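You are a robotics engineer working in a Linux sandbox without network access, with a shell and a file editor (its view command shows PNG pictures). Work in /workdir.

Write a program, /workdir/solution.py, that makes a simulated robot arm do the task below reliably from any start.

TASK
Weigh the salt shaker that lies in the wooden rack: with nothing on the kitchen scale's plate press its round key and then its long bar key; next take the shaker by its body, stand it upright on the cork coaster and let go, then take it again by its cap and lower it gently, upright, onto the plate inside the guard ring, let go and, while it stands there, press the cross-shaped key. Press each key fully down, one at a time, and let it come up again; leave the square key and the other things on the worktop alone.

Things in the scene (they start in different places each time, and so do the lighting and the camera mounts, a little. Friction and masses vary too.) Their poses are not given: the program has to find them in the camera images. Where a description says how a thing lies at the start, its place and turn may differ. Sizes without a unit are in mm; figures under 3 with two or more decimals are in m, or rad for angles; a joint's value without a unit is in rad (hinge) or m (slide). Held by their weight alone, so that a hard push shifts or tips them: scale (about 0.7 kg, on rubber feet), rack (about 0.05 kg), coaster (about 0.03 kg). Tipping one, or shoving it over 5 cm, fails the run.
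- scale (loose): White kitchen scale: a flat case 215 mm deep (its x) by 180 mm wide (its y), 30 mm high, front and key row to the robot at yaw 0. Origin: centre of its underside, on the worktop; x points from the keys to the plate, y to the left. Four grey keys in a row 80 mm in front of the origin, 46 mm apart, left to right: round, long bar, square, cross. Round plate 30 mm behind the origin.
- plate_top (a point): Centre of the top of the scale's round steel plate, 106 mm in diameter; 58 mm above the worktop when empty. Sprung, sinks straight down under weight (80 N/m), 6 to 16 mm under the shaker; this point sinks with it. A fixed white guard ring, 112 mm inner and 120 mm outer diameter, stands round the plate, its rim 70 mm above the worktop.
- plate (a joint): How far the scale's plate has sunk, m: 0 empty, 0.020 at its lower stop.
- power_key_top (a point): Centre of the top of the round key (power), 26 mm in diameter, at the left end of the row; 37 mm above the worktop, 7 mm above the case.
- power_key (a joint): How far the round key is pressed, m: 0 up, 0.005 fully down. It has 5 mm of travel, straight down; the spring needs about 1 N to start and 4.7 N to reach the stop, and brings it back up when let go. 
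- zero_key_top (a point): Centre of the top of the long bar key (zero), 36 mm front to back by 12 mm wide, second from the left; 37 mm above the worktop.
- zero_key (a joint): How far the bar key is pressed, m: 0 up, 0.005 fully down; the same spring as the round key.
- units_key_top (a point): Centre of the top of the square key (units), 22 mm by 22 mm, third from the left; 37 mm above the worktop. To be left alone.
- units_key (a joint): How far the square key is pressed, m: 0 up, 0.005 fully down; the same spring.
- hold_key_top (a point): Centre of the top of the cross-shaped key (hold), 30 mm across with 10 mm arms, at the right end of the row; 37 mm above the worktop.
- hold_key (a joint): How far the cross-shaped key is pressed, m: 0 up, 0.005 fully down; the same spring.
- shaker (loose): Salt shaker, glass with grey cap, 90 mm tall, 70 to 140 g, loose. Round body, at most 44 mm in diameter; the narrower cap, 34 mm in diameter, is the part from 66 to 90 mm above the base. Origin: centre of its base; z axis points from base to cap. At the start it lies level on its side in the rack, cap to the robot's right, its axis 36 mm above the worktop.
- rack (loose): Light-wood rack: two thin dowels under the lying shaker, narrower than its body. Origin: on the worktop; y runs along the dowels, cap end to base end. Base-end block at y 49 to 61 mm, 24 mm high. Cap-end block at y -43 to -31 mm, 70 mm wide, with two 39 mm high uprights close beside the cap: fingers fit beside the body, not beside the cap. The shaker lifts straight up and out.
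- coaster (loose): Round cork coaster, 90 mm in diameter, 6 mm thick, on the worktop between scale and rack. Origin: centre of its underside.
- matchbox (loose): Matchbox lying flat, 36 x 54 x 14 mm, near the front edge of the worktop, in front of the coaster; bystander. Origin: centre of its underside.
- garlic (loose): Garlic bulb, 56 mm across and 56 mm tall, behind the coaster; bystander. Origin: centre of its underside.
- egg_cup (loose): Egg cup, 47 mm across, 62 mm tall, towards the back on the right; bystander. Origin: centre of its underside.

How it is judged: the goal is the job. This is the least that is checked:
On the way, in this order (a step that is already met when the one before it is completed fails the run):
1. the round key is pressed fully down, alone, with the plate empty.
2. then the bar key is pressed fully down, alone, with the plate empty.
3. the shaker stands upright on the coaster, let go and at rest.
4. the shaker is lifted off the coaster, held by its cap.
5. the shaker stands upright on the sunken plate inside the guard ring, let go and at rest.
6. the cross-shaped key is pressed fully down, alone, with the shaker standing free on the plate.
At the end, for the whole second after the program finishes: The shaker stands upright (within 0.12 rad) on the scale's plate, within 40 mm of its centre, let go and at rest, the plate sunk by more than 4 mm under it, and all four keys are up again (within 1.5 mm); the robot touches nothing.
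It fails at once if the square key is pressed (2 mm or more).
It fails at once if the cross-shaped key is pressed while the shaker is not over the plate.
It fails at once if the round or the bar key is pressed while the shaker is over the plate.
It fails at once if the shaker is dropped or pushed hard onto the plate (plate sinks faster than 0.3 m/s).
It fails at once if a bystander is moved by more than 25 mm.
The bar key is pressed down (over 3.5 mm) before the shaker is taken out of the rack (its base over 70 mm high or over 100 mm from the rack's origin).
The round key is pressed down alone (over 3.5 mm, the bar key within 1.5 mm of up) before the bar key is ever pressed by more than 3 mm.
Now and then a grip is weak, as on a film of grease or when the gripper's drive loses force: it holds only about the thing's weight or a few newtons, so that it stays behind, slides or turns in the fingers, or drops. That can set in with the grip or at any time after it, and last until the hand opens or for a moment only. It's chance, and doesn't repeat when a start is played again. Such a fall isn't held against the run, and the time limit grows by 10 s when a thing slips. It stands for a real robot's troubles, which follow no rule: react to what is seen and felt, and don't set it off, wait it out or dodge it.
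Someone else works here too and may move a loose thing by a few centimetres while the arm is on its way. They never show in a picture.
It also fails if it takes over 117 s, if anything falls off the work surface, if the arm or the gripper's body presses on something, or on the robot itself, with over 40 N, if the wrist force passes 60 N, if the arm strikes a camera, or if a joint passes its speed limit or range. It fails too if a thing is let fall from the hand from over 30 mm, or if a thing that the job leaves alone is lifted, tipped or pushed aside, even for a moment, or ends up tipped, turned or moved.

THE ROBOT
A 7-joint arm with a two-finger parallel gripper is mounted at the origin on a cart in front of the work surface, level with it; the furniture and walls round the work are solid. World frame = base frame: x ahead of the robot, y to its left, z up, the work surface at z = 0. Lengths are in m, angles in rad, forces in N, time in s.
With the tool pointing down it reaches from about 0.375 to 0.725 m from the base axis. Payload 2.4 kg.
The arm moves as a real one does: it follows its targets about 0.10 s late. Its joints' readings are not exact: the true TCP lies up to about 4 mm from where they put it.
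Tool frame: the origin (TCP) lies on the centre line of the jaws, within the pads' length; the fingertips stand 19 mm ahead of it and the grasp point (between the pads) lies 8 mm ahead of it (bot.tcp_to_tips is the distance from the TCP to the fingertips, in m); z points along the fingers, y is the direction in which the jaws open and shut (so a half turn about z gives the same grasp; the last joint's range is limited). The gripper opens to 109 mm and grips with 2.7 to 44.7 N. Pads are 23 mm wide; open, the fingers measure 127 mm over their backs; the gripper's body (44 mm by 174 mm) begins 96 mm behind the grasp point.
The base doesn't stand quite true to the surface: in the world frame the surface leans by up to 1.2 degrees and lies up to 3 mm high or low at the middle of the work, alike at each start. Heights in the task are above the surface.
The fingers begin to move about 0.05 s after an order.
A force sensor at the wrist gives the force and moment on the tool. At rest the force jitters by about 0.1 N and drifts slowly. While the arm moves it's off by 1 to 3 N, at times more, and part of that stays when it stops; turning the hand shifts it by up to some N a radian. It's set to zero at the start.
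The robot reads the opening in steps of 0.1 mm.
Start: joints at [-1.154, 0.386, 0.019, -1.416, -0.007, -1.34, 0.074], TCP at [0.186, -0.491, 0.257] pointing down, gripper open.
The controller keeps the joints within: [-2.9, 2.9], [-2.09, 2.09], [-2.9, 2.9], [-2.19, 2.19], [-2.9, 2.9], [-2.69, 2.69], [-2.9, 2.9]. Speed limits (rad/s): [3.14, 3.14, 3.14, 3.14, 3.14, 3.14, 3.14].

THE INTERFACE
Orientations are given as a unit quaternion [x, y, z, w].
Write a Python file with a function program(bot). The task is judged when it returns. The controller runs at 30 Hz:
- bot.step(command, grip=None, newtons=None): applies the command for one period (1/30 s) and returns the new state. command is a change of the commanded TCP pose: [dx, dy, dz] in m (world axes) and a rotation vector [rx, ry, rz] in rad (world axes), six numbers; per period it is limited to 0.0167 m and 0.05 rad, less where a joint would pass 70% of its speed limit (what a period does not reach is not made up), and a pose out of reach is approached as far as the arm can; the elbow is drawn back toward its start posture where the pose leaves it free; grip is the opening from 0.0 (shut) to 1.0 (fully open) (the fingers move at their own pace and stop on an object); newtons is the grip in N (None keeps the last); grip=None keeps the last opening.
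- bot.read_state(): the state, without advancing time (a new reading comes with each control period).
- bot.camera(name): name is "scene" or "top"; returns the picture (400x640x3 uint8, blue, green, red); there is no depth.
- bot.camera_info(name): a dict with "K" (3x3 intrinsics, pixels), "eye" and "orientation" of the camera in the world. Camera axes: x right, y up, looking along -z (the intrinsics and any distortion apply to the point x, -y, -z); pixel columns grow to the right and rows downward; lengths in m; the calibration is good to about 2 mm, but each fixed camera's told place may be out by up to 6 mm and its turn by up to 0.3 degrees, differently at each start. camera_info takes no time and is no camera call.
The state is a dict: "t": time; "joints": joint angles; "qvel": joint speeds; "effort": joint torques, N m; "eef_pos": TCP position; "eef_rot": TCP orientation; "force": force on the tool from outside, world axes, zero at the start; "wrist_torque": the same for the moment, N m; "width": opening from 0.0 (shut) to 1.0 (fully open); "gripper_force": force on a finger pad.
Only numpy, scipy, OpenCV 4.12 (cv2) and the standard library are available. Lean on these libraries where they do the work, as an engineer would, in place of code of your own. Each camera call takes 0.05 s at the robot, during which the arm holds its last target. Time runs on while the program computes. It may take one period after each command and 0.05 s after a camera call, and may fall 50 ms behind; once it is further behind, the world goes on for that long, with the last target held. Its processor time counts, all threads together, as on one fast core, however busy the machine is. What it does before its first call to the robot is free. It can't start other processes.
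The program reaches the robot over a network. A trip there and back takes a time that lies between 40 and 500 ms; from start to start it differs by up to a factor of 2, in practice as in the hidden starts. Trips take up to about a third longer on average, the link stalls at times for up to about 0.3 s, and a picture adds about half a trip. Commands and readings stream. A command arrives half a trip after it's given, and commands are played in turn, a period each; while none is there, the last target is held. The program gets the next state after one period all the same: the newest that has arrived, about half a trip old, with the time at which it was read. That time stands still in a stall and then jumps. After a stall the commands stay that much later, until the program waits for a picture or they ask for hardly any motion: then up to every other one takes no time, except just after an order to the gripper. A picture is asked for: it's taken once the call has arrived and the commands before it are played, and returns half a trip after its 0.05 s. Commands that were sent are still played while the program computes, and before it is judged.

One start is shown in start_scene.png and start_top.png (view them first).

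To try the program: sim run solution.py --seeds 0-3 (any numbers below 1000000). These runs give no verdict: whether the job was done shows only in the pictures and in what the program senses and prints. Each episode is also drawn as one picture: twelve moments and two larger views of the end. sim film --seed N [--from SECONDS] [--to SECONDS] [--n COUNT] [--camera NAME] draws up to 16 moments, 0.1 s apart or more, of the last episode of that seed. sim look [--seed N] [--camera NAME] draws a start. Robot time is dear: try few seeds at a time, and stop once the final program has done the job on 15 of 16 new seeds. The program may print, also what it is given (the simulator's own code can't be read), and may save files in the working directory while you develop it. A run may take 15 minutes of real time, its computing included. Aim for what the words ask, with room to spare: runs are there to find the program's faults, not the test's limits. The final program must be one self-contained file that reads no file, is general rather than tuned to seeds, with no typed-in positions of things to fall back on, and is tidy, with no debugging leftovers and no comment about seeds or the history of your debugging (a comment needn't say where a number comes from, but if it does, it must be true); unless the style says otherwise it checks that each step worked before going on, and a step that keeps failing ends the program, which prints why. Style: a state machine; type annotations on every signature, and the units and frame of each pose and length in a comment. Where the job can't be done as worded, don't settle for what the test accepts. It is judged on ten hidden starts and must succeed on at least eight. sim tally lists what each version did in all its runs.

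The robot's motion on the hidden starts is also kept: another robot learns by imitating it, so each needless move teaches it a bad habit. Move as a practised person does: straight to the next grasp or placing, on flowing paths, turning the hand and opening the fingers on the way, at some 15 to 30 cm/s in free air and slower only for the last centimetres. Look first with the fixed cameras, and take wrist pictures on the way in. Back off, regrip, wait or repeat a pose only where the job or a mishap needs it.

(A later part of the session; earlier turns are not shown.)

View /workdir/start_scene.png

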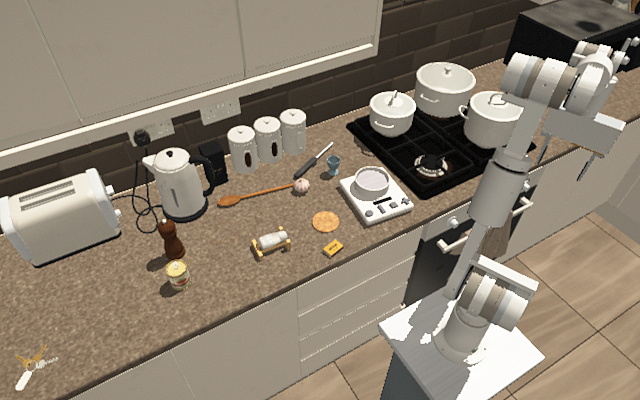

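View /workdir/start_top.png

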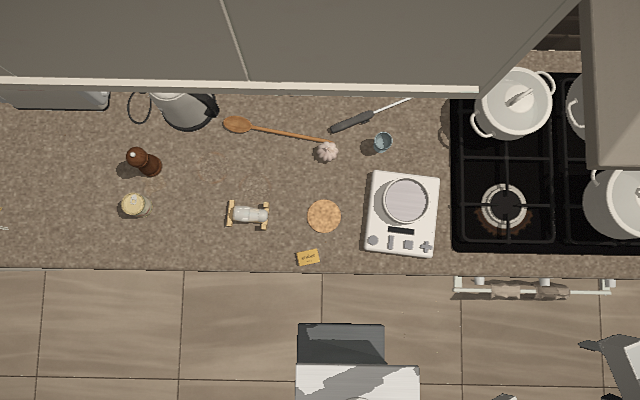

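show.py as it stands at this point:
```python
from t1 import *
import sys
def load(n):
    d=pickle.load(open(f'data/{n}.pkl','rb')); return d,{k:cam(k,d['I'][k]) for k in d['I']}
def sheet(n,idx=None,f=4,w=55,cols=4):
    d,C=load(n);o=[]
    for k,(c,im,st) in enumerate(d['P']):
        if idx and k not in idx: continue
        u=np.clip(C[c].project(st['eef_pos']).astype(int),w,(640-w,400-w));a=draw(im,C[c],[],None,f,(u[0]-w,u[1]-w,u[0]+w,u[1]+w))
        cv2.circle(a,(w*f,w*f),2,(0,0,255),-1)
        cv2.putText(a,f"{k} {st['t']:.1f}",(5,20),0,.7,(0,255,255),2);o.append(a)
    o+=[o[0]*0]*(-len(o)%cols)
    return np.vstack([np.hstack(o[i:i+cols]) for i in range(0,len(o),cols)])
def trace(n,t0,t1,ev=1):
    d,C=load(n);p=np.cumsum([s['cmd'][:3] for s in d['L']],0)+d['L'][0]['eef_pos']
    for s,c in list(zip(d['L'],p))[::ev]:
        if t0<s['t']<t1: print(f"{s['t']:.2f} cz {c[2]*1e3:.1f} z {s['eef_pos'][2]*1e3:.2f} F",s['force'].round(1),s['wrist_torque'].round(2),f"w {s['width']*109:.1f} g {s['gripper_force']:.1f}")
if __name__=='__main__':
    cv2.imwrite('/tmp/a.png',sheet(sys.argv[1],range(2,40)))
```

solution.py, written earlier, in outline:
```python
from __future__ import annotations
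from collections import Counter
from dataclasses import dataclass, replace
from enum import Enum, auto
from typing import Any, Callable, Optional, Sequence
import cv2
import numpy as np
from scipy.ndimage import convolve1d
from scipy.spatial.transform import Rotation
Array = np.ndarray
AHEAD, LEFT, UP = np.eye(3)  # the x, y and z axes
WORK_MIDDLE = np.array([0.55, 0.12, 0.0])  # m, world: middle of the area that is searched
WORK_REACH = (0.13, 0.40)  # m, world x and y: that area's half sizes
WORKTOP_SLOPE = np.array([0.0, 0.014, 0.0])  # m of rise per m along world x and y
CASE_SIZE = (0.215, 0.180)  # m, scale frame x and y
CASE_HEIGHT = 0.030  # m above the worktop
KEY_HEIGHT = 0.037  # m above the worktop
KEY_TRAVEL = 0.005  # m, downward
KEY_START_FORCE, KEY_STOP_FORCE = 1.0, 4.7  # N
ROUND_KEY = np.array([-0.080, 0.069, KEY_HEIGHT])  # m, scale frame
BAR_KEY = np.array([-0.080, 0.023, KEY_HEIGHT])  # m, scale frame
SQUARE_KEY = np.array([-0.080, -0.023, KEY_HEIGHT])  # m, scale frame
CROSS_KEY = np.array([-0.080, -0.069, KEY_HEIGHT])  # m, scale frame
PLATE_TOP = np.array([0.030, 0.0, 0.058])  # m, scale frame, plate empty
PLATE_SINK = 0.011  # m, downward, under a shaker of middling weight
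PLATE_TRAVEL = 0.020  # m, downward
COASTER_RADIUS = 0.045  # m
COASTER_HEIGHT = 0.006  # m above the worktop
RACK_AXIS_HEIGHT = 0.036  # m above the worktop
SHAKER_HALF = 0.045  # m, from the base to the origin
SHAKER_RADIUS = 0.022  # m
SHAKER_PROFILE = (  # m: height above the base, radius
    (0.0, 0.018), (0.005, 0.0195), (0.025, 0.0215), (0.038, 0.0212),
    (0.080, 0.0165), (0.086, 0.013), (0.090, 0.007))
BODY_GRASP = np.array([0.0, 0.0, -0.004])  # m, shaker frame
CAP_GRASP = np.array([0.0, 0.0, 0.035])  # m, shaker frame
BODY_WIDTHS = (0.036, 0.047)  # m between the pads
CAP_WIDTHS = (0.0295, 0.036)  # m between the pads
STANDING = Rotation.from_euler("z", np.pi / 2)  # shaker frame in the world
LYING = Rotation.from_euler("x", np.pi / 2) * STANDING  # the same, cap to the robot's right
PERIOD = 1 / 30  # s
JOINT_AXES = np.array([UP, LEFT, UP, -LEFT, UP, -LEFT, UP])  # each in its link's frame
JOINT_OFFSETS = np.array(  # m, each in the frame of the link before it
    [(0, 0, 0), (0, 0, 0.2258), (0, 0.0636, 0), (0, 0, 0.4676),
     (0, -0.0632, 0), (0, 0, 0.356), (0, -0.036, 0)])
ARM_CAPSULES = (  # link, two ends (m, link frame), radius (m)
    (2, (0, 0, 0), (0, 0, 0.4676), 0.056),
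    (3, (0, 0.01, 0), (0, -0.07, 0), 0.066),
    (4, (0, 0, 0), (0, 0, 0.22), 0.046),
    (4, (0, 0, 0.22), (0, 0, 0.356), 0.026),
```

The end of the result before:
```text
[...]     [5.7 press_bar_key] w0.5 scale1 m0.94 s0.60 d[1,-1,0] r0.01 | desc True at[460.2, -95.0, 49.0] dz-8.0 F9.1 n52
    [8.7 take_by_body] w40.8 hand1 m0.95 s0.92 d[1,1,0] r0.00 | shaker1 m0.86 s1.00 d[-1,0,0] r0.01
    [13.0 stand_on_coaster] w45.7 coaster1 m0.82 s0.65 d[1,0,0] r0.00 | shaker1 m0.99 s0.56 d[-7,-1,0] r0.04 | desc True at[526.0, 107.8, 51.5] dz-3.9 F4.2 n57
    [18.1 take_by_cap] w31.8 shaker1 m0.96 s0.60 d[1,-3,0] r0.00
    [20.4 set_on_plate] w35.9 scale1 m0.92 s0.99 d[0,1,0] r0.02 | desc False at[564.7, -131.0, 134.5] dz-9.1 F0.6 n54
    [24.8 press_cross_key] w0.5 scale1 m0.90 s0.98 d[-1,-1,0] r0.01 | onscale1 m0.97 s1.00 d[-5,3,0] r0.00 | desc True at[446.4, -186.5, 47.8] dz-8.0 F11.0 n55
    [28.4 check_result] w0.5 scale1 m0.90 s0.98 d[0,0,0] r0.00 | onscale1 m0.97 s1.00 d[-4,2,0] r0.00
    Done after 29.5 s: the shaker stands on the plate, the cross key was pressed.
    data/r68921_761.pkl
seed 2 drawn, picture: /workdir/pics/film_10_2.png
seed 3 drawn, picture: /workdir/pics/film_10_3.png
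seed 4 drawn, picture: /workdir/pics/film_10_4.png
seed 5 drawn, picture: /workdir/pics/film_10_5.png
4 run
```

```bash
cd /workdir; cat > t7.py <<'E'
from show import *
import glob
for n,ts in(('r65743_811',3.8),('r17784_762',2.4),('r22031_874',0),('r68921_761',0)):
    d,C=load(n);L=d['L'];t=np.array([s['t'] for s in L]);F=np.array([np.linalg.norm(s['force']) for s in L])
    if ts:
        for x in(ts-.3,ts,ts+.3): print(x,L[np.argmin(abs(t-x))]['eef_pos'])
    print([(c,round(s['t'],1)) for c,_,s in d['P']])
    print('peaks',[(round(t[i],1),round(F[i],1)) for i in range(8,len(F)-8) if F[i]>5 and F[i]==F[i-8:i+8].max()])
    i=next(i for i,s in enumerate(L) if s['gripper_force']>20 and s['width']>.3);print('grasp',L[i]['t'],L[i]['eef_pos'],L[i]['force'])
trace('r17784_762',5.7,6.8);trace('r65743_811',14,15.6,2)
cv2.imwrite('/tmp/a.png',np.vstack([sheet('r65743_811',range(3,11)),sheet('r17784_762',range(3,11))]))
E
python3 t7.py
```

View /tmp/a.png

View /workdir/pics/film_10_2.png

```text
3.5 [0.3875 0.1313 0.1532]
3.8 [0.4137 0.2118 0.1399]
4.1 [0.4391 0.2865 0.1273]
[('top', 0.2), ('scene', 0.5), ('scene', 4.8), ('scene', 5.5), ('scene', 8.4), ('top', 13.2), ('top', 17.4), ('scene', 21.6), ('scene', 24.2), ('scene', 27.7), ('scene', 30.6)]
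peaks [(np.float64(7.5), np.float64(10.9)), (np.float64(10.6), np.float64(10.7)), (np.float64(20.0), np.float64(8.9)), (np.float64(29.6), np.float64(17.8))]
grasp 14.7167 [ 0.5618 -0.0863  0.0396] [-0.0281 -0.4116 -0.3126]
2.1 [ 0.2769 -0.3215  0.1995]
2.4 [ 0.3161 -0.2476  0.1739]
2.6999999999999997 [ 0.3506 -0.1834  0.1531]
[('top', 0.3), ('scene', 0.7), ('scene', 3.6), ('scene', 4.5), ('scene', 7.6), ('top', 11.8), ('top', 16.3), ('scene', 20.3), ('scene', 23.0), ('scene', 26.8), ('scene', 29.9)]
peaks [(np.float64(6.7), np.float64(20.6)), (np.float64(9.6), np.float64(21.8)), (np.float64(18.7), np.float64(7.7)), (np.float64(29.0), np.float64(24.9))]
grasp 13.6667 [0.5115 0.3151 0.0463] [ 0.3625  0.1271 -0.3159]
[('top', 0.3), ('scene', 0.8), ('scene', 5.5), ('scene', 8.9), ('top', 14.2), ('top', 18.7), ('scene', 23.3), ('scene', 26.4), ('scene', 30.7), ('scene', 34.2)]
peaks [(np.float64(4.3), np.float64(6.0)), (np.float64(7.9), np.float64(12.2)), (np.float64(11.4), np.float64(11.6)), (np.float64(21.6), np.float64(10.4)), (np.float64(33.1), np.float64(15.6))]
grasp 15.9167 [ 0.5722 -0.0819  0.0396] [ 0.6253 -0.102  -0.3085]
[('top', 0.2), ('scene', 0.7), ('scene', 3.5), ('scene', 6.8), ('top', 11.4), ('top', 15.8), ('scene', 19.6), ('scene', 22.6), ('scene', 26.5), ('scene', 29.5)]
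peaks [(np.float64(6.0), np.float64(21.9)), (np.float64(9.1), np.float64(13.4)), (np.float64(18.0), np.float64(9.6)), (np.float64(28.7), np.float64(24.8))]
grasp 13.0083 [0.5648 0.3187 0.0459] [-0.6375 -1.4637  0.1959]
5.71 cz 53.4 z 59.04 F [0.1 0.  0.2] [ 0.01 -0.    0.01] w 0.5 g 0.0
5.75 cz 53.0 z 58.54 F [ 0.3 -0.1  0.1] [-0.   -0.01 -0.  ] w 0.5 g 0.0
5.78 cz 52.5 z 58.12 F [ 0.3 -0.4 -0.1] [ 0.   -0.03 -0.  ] w 0.5 g 0.0
5.81 cz 52.1 z 57.78 F [ 0.2 -0.3 -0. ] [ 0.01 -0.    0.01] w 0.5 g 0.0
5.83 cz 51.8 z 57.55 F [ 0.4 -0.  -0.1] [ 0.01 -0.    0.01] w 0.5 g 0.0
5.87 cz 51.5 z 56.95 F [ 0.3 -0.  -0.2] [ 0.   -0.01 -0.01] w 0.5 g 0.0
5.90 cz 51.0 z 56.48 F [-0.2  0.  -0.2] [ 0.01 -0.01  0.  ] w 0.5 g 0.0
5.93 cz 50.5 z 56.07 F [ 0.2  0.1 -0.2] [ 0.01 -0.01 -0.  ] w 0.5 g 0.0
5.97 cz 50.1 z 55.68 F [0.  0.2 0.7] [ 0.04  0.03 -0.  ] w 0.5 g 0.4
6.00 cz 49.7 z 55.28 F [-0.6 -0.1  0.8] [0.04 0.06 0.01] w 0.5 g 0.6
6.03 cz 49.3 z 54.87 F [-0.3  0.1  1.4] [0.05 0.07 0.01] w 0.5 g 0.7
6.06 cz 48.9 z 54.56 F [-0.6 -0.1  1.7] [ 0.05  0.06 -0.  ] w 0.5 g 0.8
6.10 cz 48.5 z 54.02 F [-0.4 -0.   1.8] [0.07 0.1  0.  ] w 0.5 g 1.0
6.14 cz 48.0 z 53.53 F [-0.4  0.1  2.1] [0.08 0.11 0.01] w 0.5 g 1.2
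6.18 cz 47.5 z 53.11 F [-0.5  0.2  2.8] [0.09 0.16 0.01] w 0.5 g 1.4
6.21 cz 47.5 z 52.82 F [-0.8 -0.1  3.1] [0.1  0.18 0.01] w 0.5 g 1.5
6.23 cz 47.5 z 52.48 F [-1.1  0.1  3.2] [0.11 0.16 0.01] w 0.5 g 1.6
6.26 cz 47.5 z 52.14 F [-0.6  0.5  3.5] [ 0.11  0.18 -0.  ] w 0.5 g 1.7
6.29 cz 47.5 z 51.71 F [-0.9  0.4  3.7] [0.12 0.18 0.01] w 0.5 g 1.9
6.33 cz 47.5 z 51.30 F [-1.   0.4  4. ] [0.13 0.2  0.01] w 0.5 g 2.0
6.38 cz 47.4 z 50.69 F [-1.1  0.5  4.5] [ 0.16  0.23 -0.  ] w 0.5 g 2.6
6.41 cz 47.4 z 50.49 F [-1.4  1.1 10. ] [0.27 0.37 0.01] w 0.5 g 5.1
6.43 cz 47.4 z 50.37 F [-2.2  1.  13. ] [0.32 0.48 0.01] w 0.5 g 6.5
6.47 cz 47.4 z 50.23 F [-2.8  1.4 16.6] [0.4  0.62 0.01] w 0.5 g 8.3
6.51 cz 47.4 z 50.15 F [-3.   1.5 18.7] [0.45 0.65 0.02] w 0.5 g 9.3
6.53 cz 47.4 z 50.14 F [-3.3  1.5 18.7] [ 0.44  0.7  -0.  ] w 0.5 g 9.4
6.56 cz 47.7 z 50.14 F [-3.1  1.4 18.8] [0.45 0.66 0.  ] w 0.5 g 9.4
6.59 cz 48.4 z 50.14 F [-2.8  1.5 19. ] [0.44 0.63 0.01] w 0.5 g 9.4
6.63 cz 49.7 z 50.13 F [-2.5  1.7 19. ] [0.44 0.6  0.01] w 0.5 g 9.5
6.67 cz 51.7 z 50.11 F [-2.4  1.5 19.7] [0.44 0.58 0.02] w 0.5 g 9.7
6.70 cz 54.6 z 50.08 F [-2.6  1.6 20.4] [0.47 0.55 0.02] w 0.5 g 10.1
6.74 cz 58.0 z 50.08 F [-2.6  1.5 20.2] [ 0.44  0.57 -0.  ] w 0.5 g 10.1
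6.78 cz 61.7 z 50.08 F [-2.7  1.6 20.3] [ 0.46  0.56 -0.  ] w 0.5 g 10.1
6.79 cz 65.1 z 50.08 F [-2.6  1.7 20.3] [0.44 0.56 0.01] w 0.5 g 10.1
14.02 cz 41.1 z 59.55 F [-0.2 -0.3 -0.7] [-0.41  0.12  0.02] w 72.0 g 0.0
14.08 cz 39.1 z 54.18 F [ 0.1 -0.3 -0.3] [-0.44  0.12  0.  ] w 72.0 g 0.0
14.14 cz 38.3 z 49.90 F [ 0.3 -0.2  0.2] [-0.43  0.12  0.01] w 72.0 g 0.0
14.22 cz 38.2 z 45.28 F [-0.4 -0.1 -0.6] [-0.43  0.14  0.01] w 72.0 g 0.0
14.28 cz 38.2 z 42.28 F [-0.2 -0.2 -0.6] [-0.44  0.15  0.02] w 72.0 g 0.0
14.33 cz 38.2 z 40.74 F [-0.1  0.3 -0.3] [-0.45  0.13  0.  ] w 72.0 g 0.0
14.42 cz 38.2 z 39.61 F [ 0.1 -0.3 -0.3] [-0.46  0.15  0.01] w 72.0 g 0.0
14.48 cz 38.2 z 39.48 F [-0.3 -0.3 -0.1] [-0.46  0.13 -0.  ] w 69.7 g 0.0
14.54 cz 38.2 z 39.51 F [-0.5 -0.3 -0.2] [-0.43  0.13  0.03] w 62.9 g 0.0
14.60 cz 38.2 z 39.53 F [-0.1 -0.3 -0.1] [-0.43  0.14  0.  ] w 54.9 g 0.0
14.68 cz 38.2 z 39.57 F [ 0.6 -0.4 -0.4] [-0.42  0.22  0.12] w 42.8 g 0.9
14.75 cz 38.2 z 39.57 F [ 0.  -0.5 -0.2] [-0.44  0.15  0.02] w 41.8 g 25.0
14.82 cz 38.5 z 39.57 F [-0.2 -0.2 -0.3] [-0.42  0.13  0.04] w 41.8 g 25.0
14.88 cz 40.5 z 39.58 F [-0.2  0.  -0.5] [-0.38  0.14  0.04] w 41.8 g 25.0
14.93 cz 45.5 z 39.57 F [ 0.   0.1 -0.4] [-0.37  0.13  0.01] w 41.8 g 25.0
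15.02 cz 53.5 z 39.56 F [-0.3  0.1 -0.1] [-0.34  0.14  0.03] w 41.8 g 25.0
15.08 cz 63.2 z 39.55 F [-0.3  0.1  0. ] [-0.35  0.11 -0.01] w 41.8 g 25.0
15.15 cz 73.2 z 40.18 F [-0.6 -0.3 -2.3] [-0.69  0.24  0.03] w 41.8 g 25.0
15.22 cz 82.9 z 44.99 F [ 0.1 -0.  -2.7] [-0.65  0.18  0.  ] w 41.8 g 25.0
15.27 cz 90.8 z 50.90 F [-1.1 -0.3 -2.3] [-0.61  0.21  0.05] w 41.8 g 25.0
15.35 cz 95.5 z 63.65 F [-0.5  0.3 -1.1] [-0.55  0.17  0.01] w 41.8 g 25.0
15.41 cz 97.1 z 72.84 F [ 0.  -0.5 -0.9] [-0.58  0.18  0.  ] w 41.8 g 25.0
15.48 cz 96.9 z 83.77 F [-0.4 -0.4 -0.6] [-0.55  0.17  0.  ] w 41.8 g 25.0
15.55 cz 96.4 z 90.55 F [-0.7 -2.8 -2.1] [-0.82  0.22 -0.  ] w 41.8 g 25.0
```

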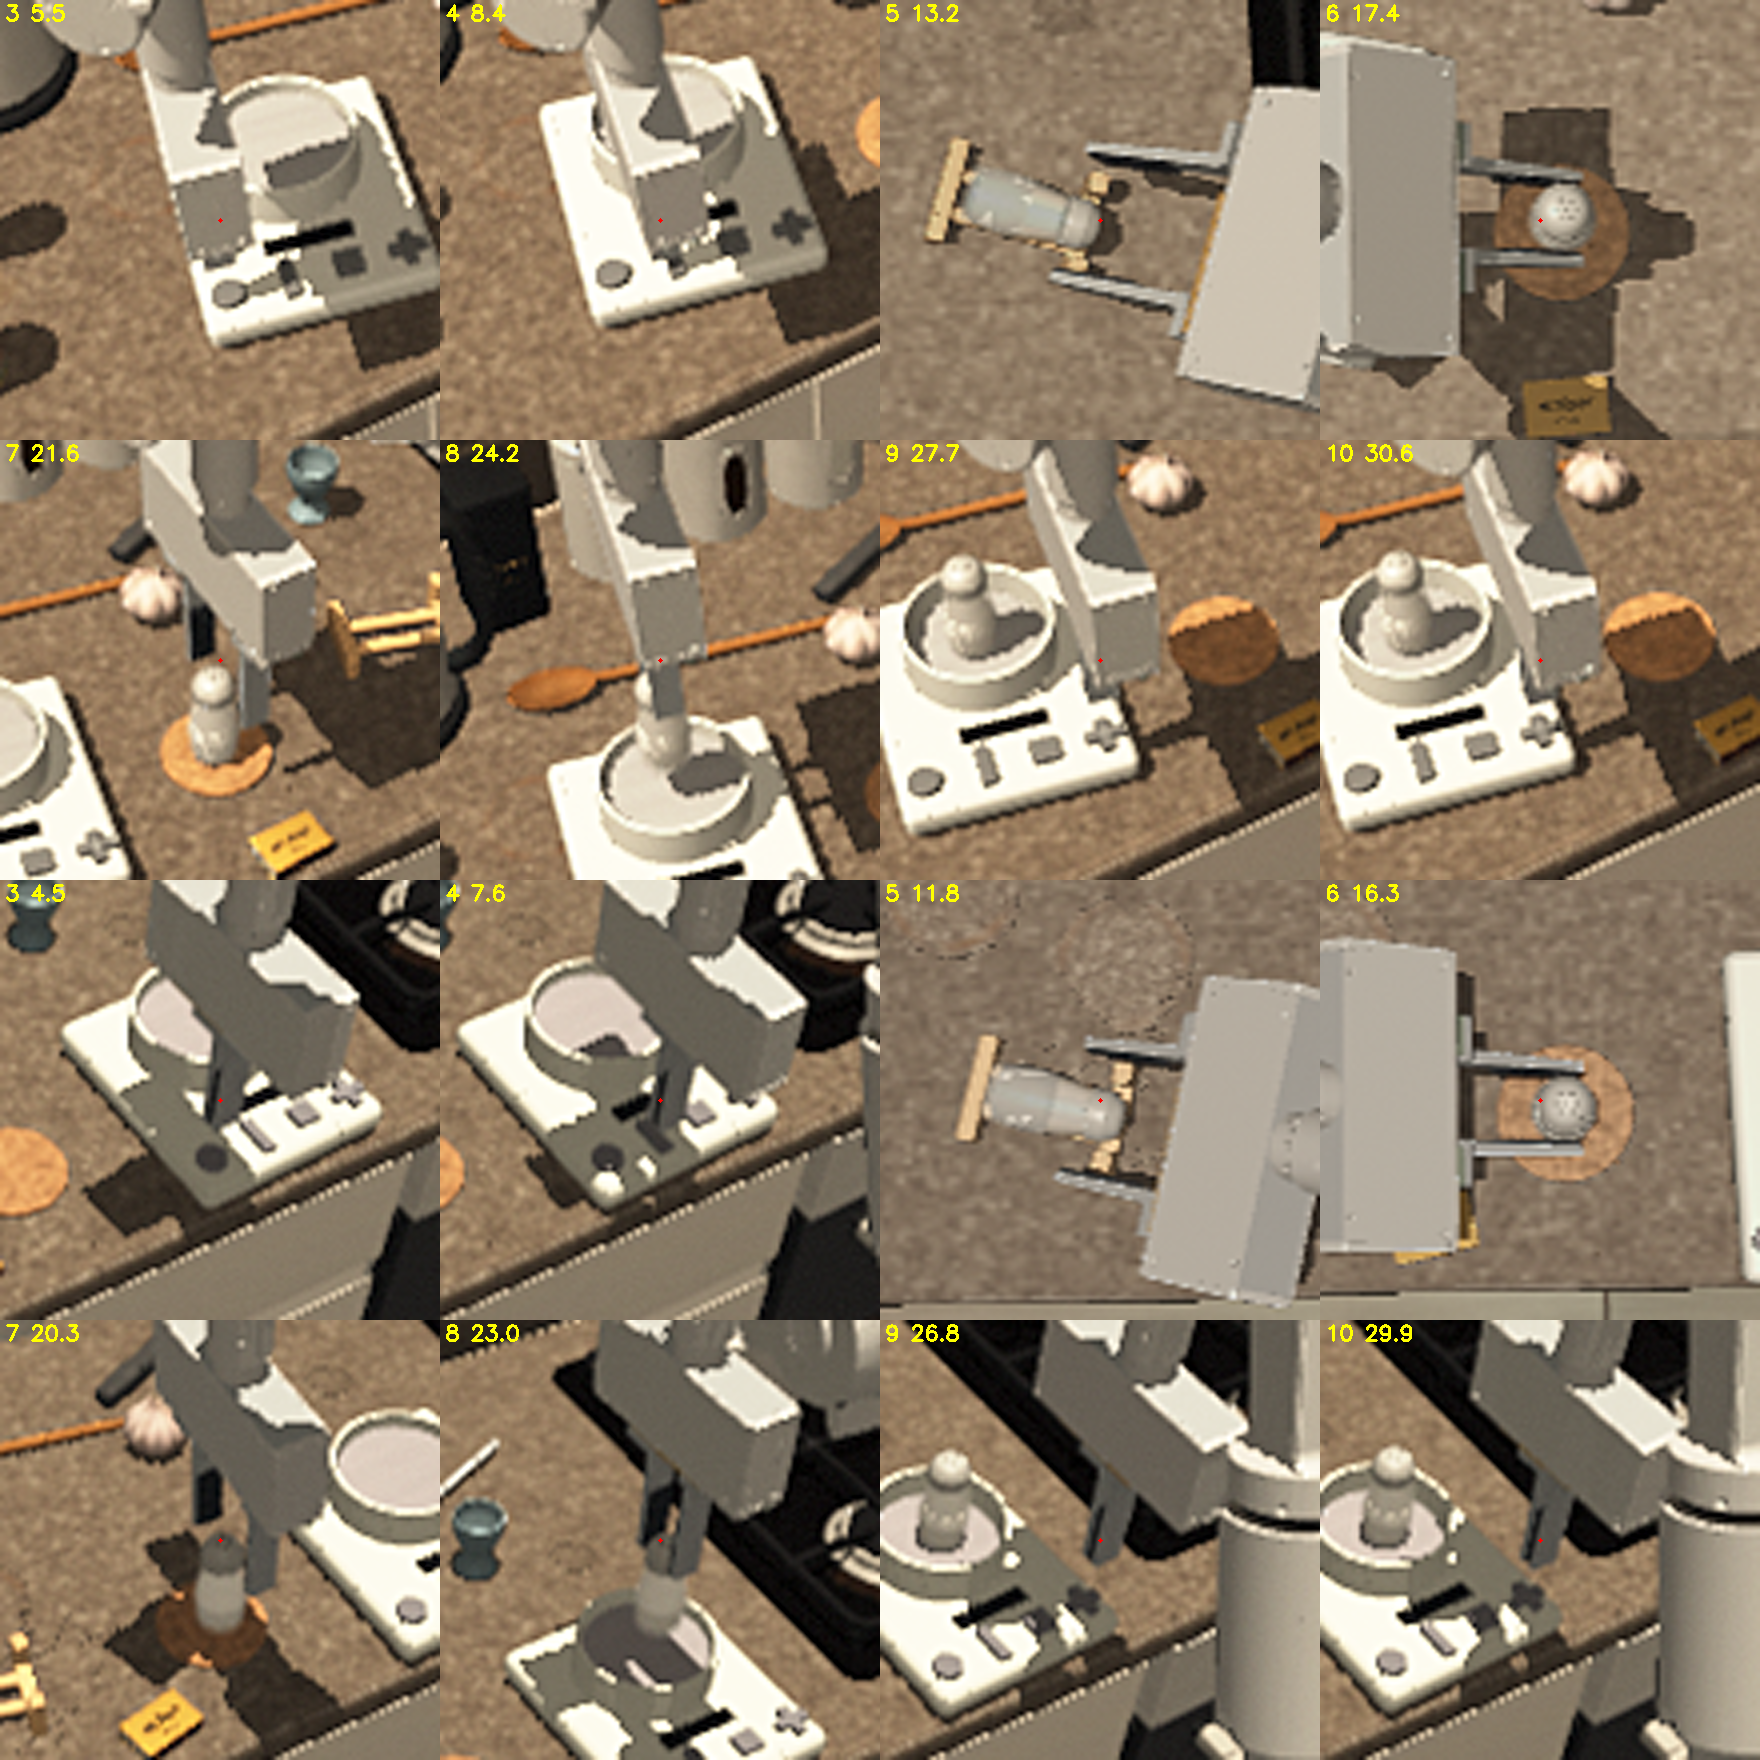

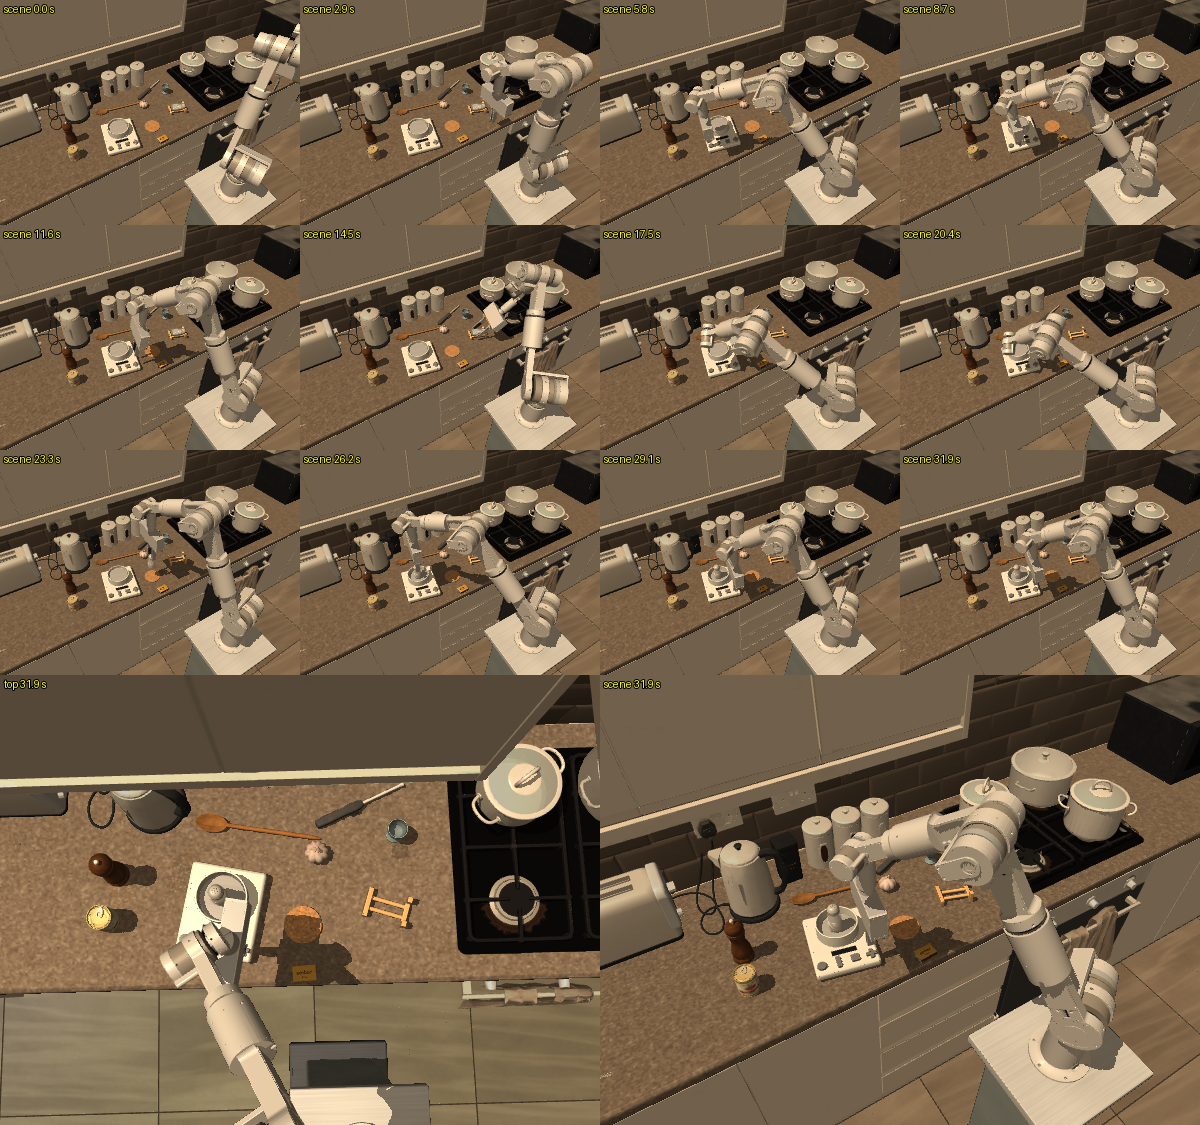

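```bash
cd /workdir; cat > t8.py <<'E'
from solution import *
import pickle,sys
np.set_printoptions(precision=1,suppress=True,linewidth=200)
def draw(im,c,items,ctr,f=7,w=32):
    u=c.project(ctr).astype(int);x0,y0=u-w
    o=cv2.resize(im[y0:y0+2*w,x0:x0+2*w],None,fx=f,fy=f,interpolation=cv2.INTER_CUBIC)
    for m,p in items:
        for u in m.outline(c,p)[0]: cv2.circle(o,tuple(np.rint((u-(x0,y0)+.5)*f-.5).astype(int).tolist()),1,(0,0,255),-1)
    return o
if __name__=='__main__':
 out=[]
 for n in('r65743_811','r17784_762','r22031_874','r68921_761'):
    d=pickle.load(open(f'data/{n}.pkl','rb'))
    class B:
        k=-1
        def read_state(s):return d['P'][max(s.k,0)][2]
        def camera_info(s,n):return d['I'][n]
        def camera(s,n):s.k+=1;return d['P'][s.k][1]
    j=Job(B());j.survey();k=[i for i,p in enumerate(d['P']) if p[0]=='top'][1];row=[]
    for i in(k,k+1):
        _,im,st=d['P'][i];H=Model(solid_outline(hand_boxes(st)),PALE,0,0);t=tool_pose(st)
        f=fit(H,[View(j.cameras['top'],im,st,False)],t,level_spans(.018,.018));print(n,'hand',(f.pose.pos-t.pos)*1e3,f.match)
        if i==k: j.shift_scene(t.pos-f.pose.pos)
        c=j.cameras['top'];v=View(c,im,st)
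        g=fit(SHAKER,[v],j.shaker,level_spans(.02,.02),.2) if i==k else fit(SHAKER,[v],Pose(t.at(UP*.008)+UP*.004,STANDING),level_spans(.0001,.02),step=.003)
        print('  shaker',g.pose.pos*1e3,(g.pose.pos-t.at(UP*.008))*1e3,g.match)
        row.append(draw(im,c,[(H,t),(SHAKER,g.pose)],g.pose.pos+(i==k)*np.array([0,-.02,0])))
    for i,z in((k+2,.051),(k+4,.092)):
        _,im,st=d['P'][i];c=j.cameras['scene'];v=View(c,im,st)
        if z>.06: j.scale=fit(SCALE,[v],j.scale,level_spans(.05,.05),.2).pose;g=fit(SHAKER_ON_SCALE,[v],j.shaker_on_plate(),level_spans(.02,.02),step=.003);print('  plate',(g.pose.pos-j.shaker_on_plate().pos)*1e3)
        else: g=fit(SHAKER,[v],Pose(j.on_worktop(st['eef_pos'],z),STANDING),level_spans(.02,.02));print('  cap',(g.pose.pos-st['eef_pos'])*1e3,st['eef_pos']*1e3)
        row.append(draw(im,c,[(SHAKER,g.pose),(Model(solid_outline(hand_boxes(st)),PALE,0,0),tool_pose(st))],g.pose.pos))
    out.append(np.hstack(row))
 cv2.imwrite('/tmp/a.png',np.vstack(out))
E
python3 t8.py
```

View /tmp/a.png

```text
r65743_811 hand [-3.   4.5  0.1] 0.9377644637535358
  shaker [560.9 -87.7  33.1] [ 13.3  29.8 -66.6] 0.9405675729115804
r65743_811 hand [ 0.7 -3.7 -0.1] 0.7125100408281598
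  shaker [534.5 117.   86.6] [ 4.5 -6.   3.9] 0.9996133733678747
  cap [  0.    1.5 -44.1] [529.2 115.9  95.1]
  plate [1.5 3.7 0.1]
r17784_762 hand [-2.2  3.7  0.1] 0.9387042357189821
  shaker [513.2 312.4  38.7] [  8.1  33.  -65.4] 0.9022185007731119
r17784_762 hand [ 1.5 -3.7 -0.1] 0.9466220310756138
  shaker [500.2 113.5  86.8] [ 0.  -8.2  3.9] 0.9965990658464103
  cap [  1.5  -4.5 -45.5] [502.4 113.1  96.3]
  plate [ 0. -3. -0.]
r22031_874 hand [-7.5  0.7  0. ] 0.942468445876549
  shaker [570.6 -81.4  33.2] [ 11.9  34.2 -66.8] 0.9470291137695312
r22031_874 hand [-0.7  4.5  0.1] 0.7999230112348285
  shaker [565.  114.1  86.8] [1.5 1.5 4. ] 0.9907979170481364
  cap [  0.   -4.5 -44.2] [567.  111.3  95. ]
  plate [-3. -3. -0.]
r68921_761 hand [0.  0.7 0. ] 0.9550067901611328
  shaker [566.5 318.7  38.8] [  6.6  32.3 -66.5] 0.8642196655273438
r68921_761 hand [0.  1.5 0. ] 0.9390894344874791
  shaker [519.4 105.1  86.9] [-4.5 -0.7  4. ] 0.9958116824810321
  cap [  1.5  -3.  -44.6] [526.5 100.3  95.3]
  plate [-5.3  3.   0. ]
```

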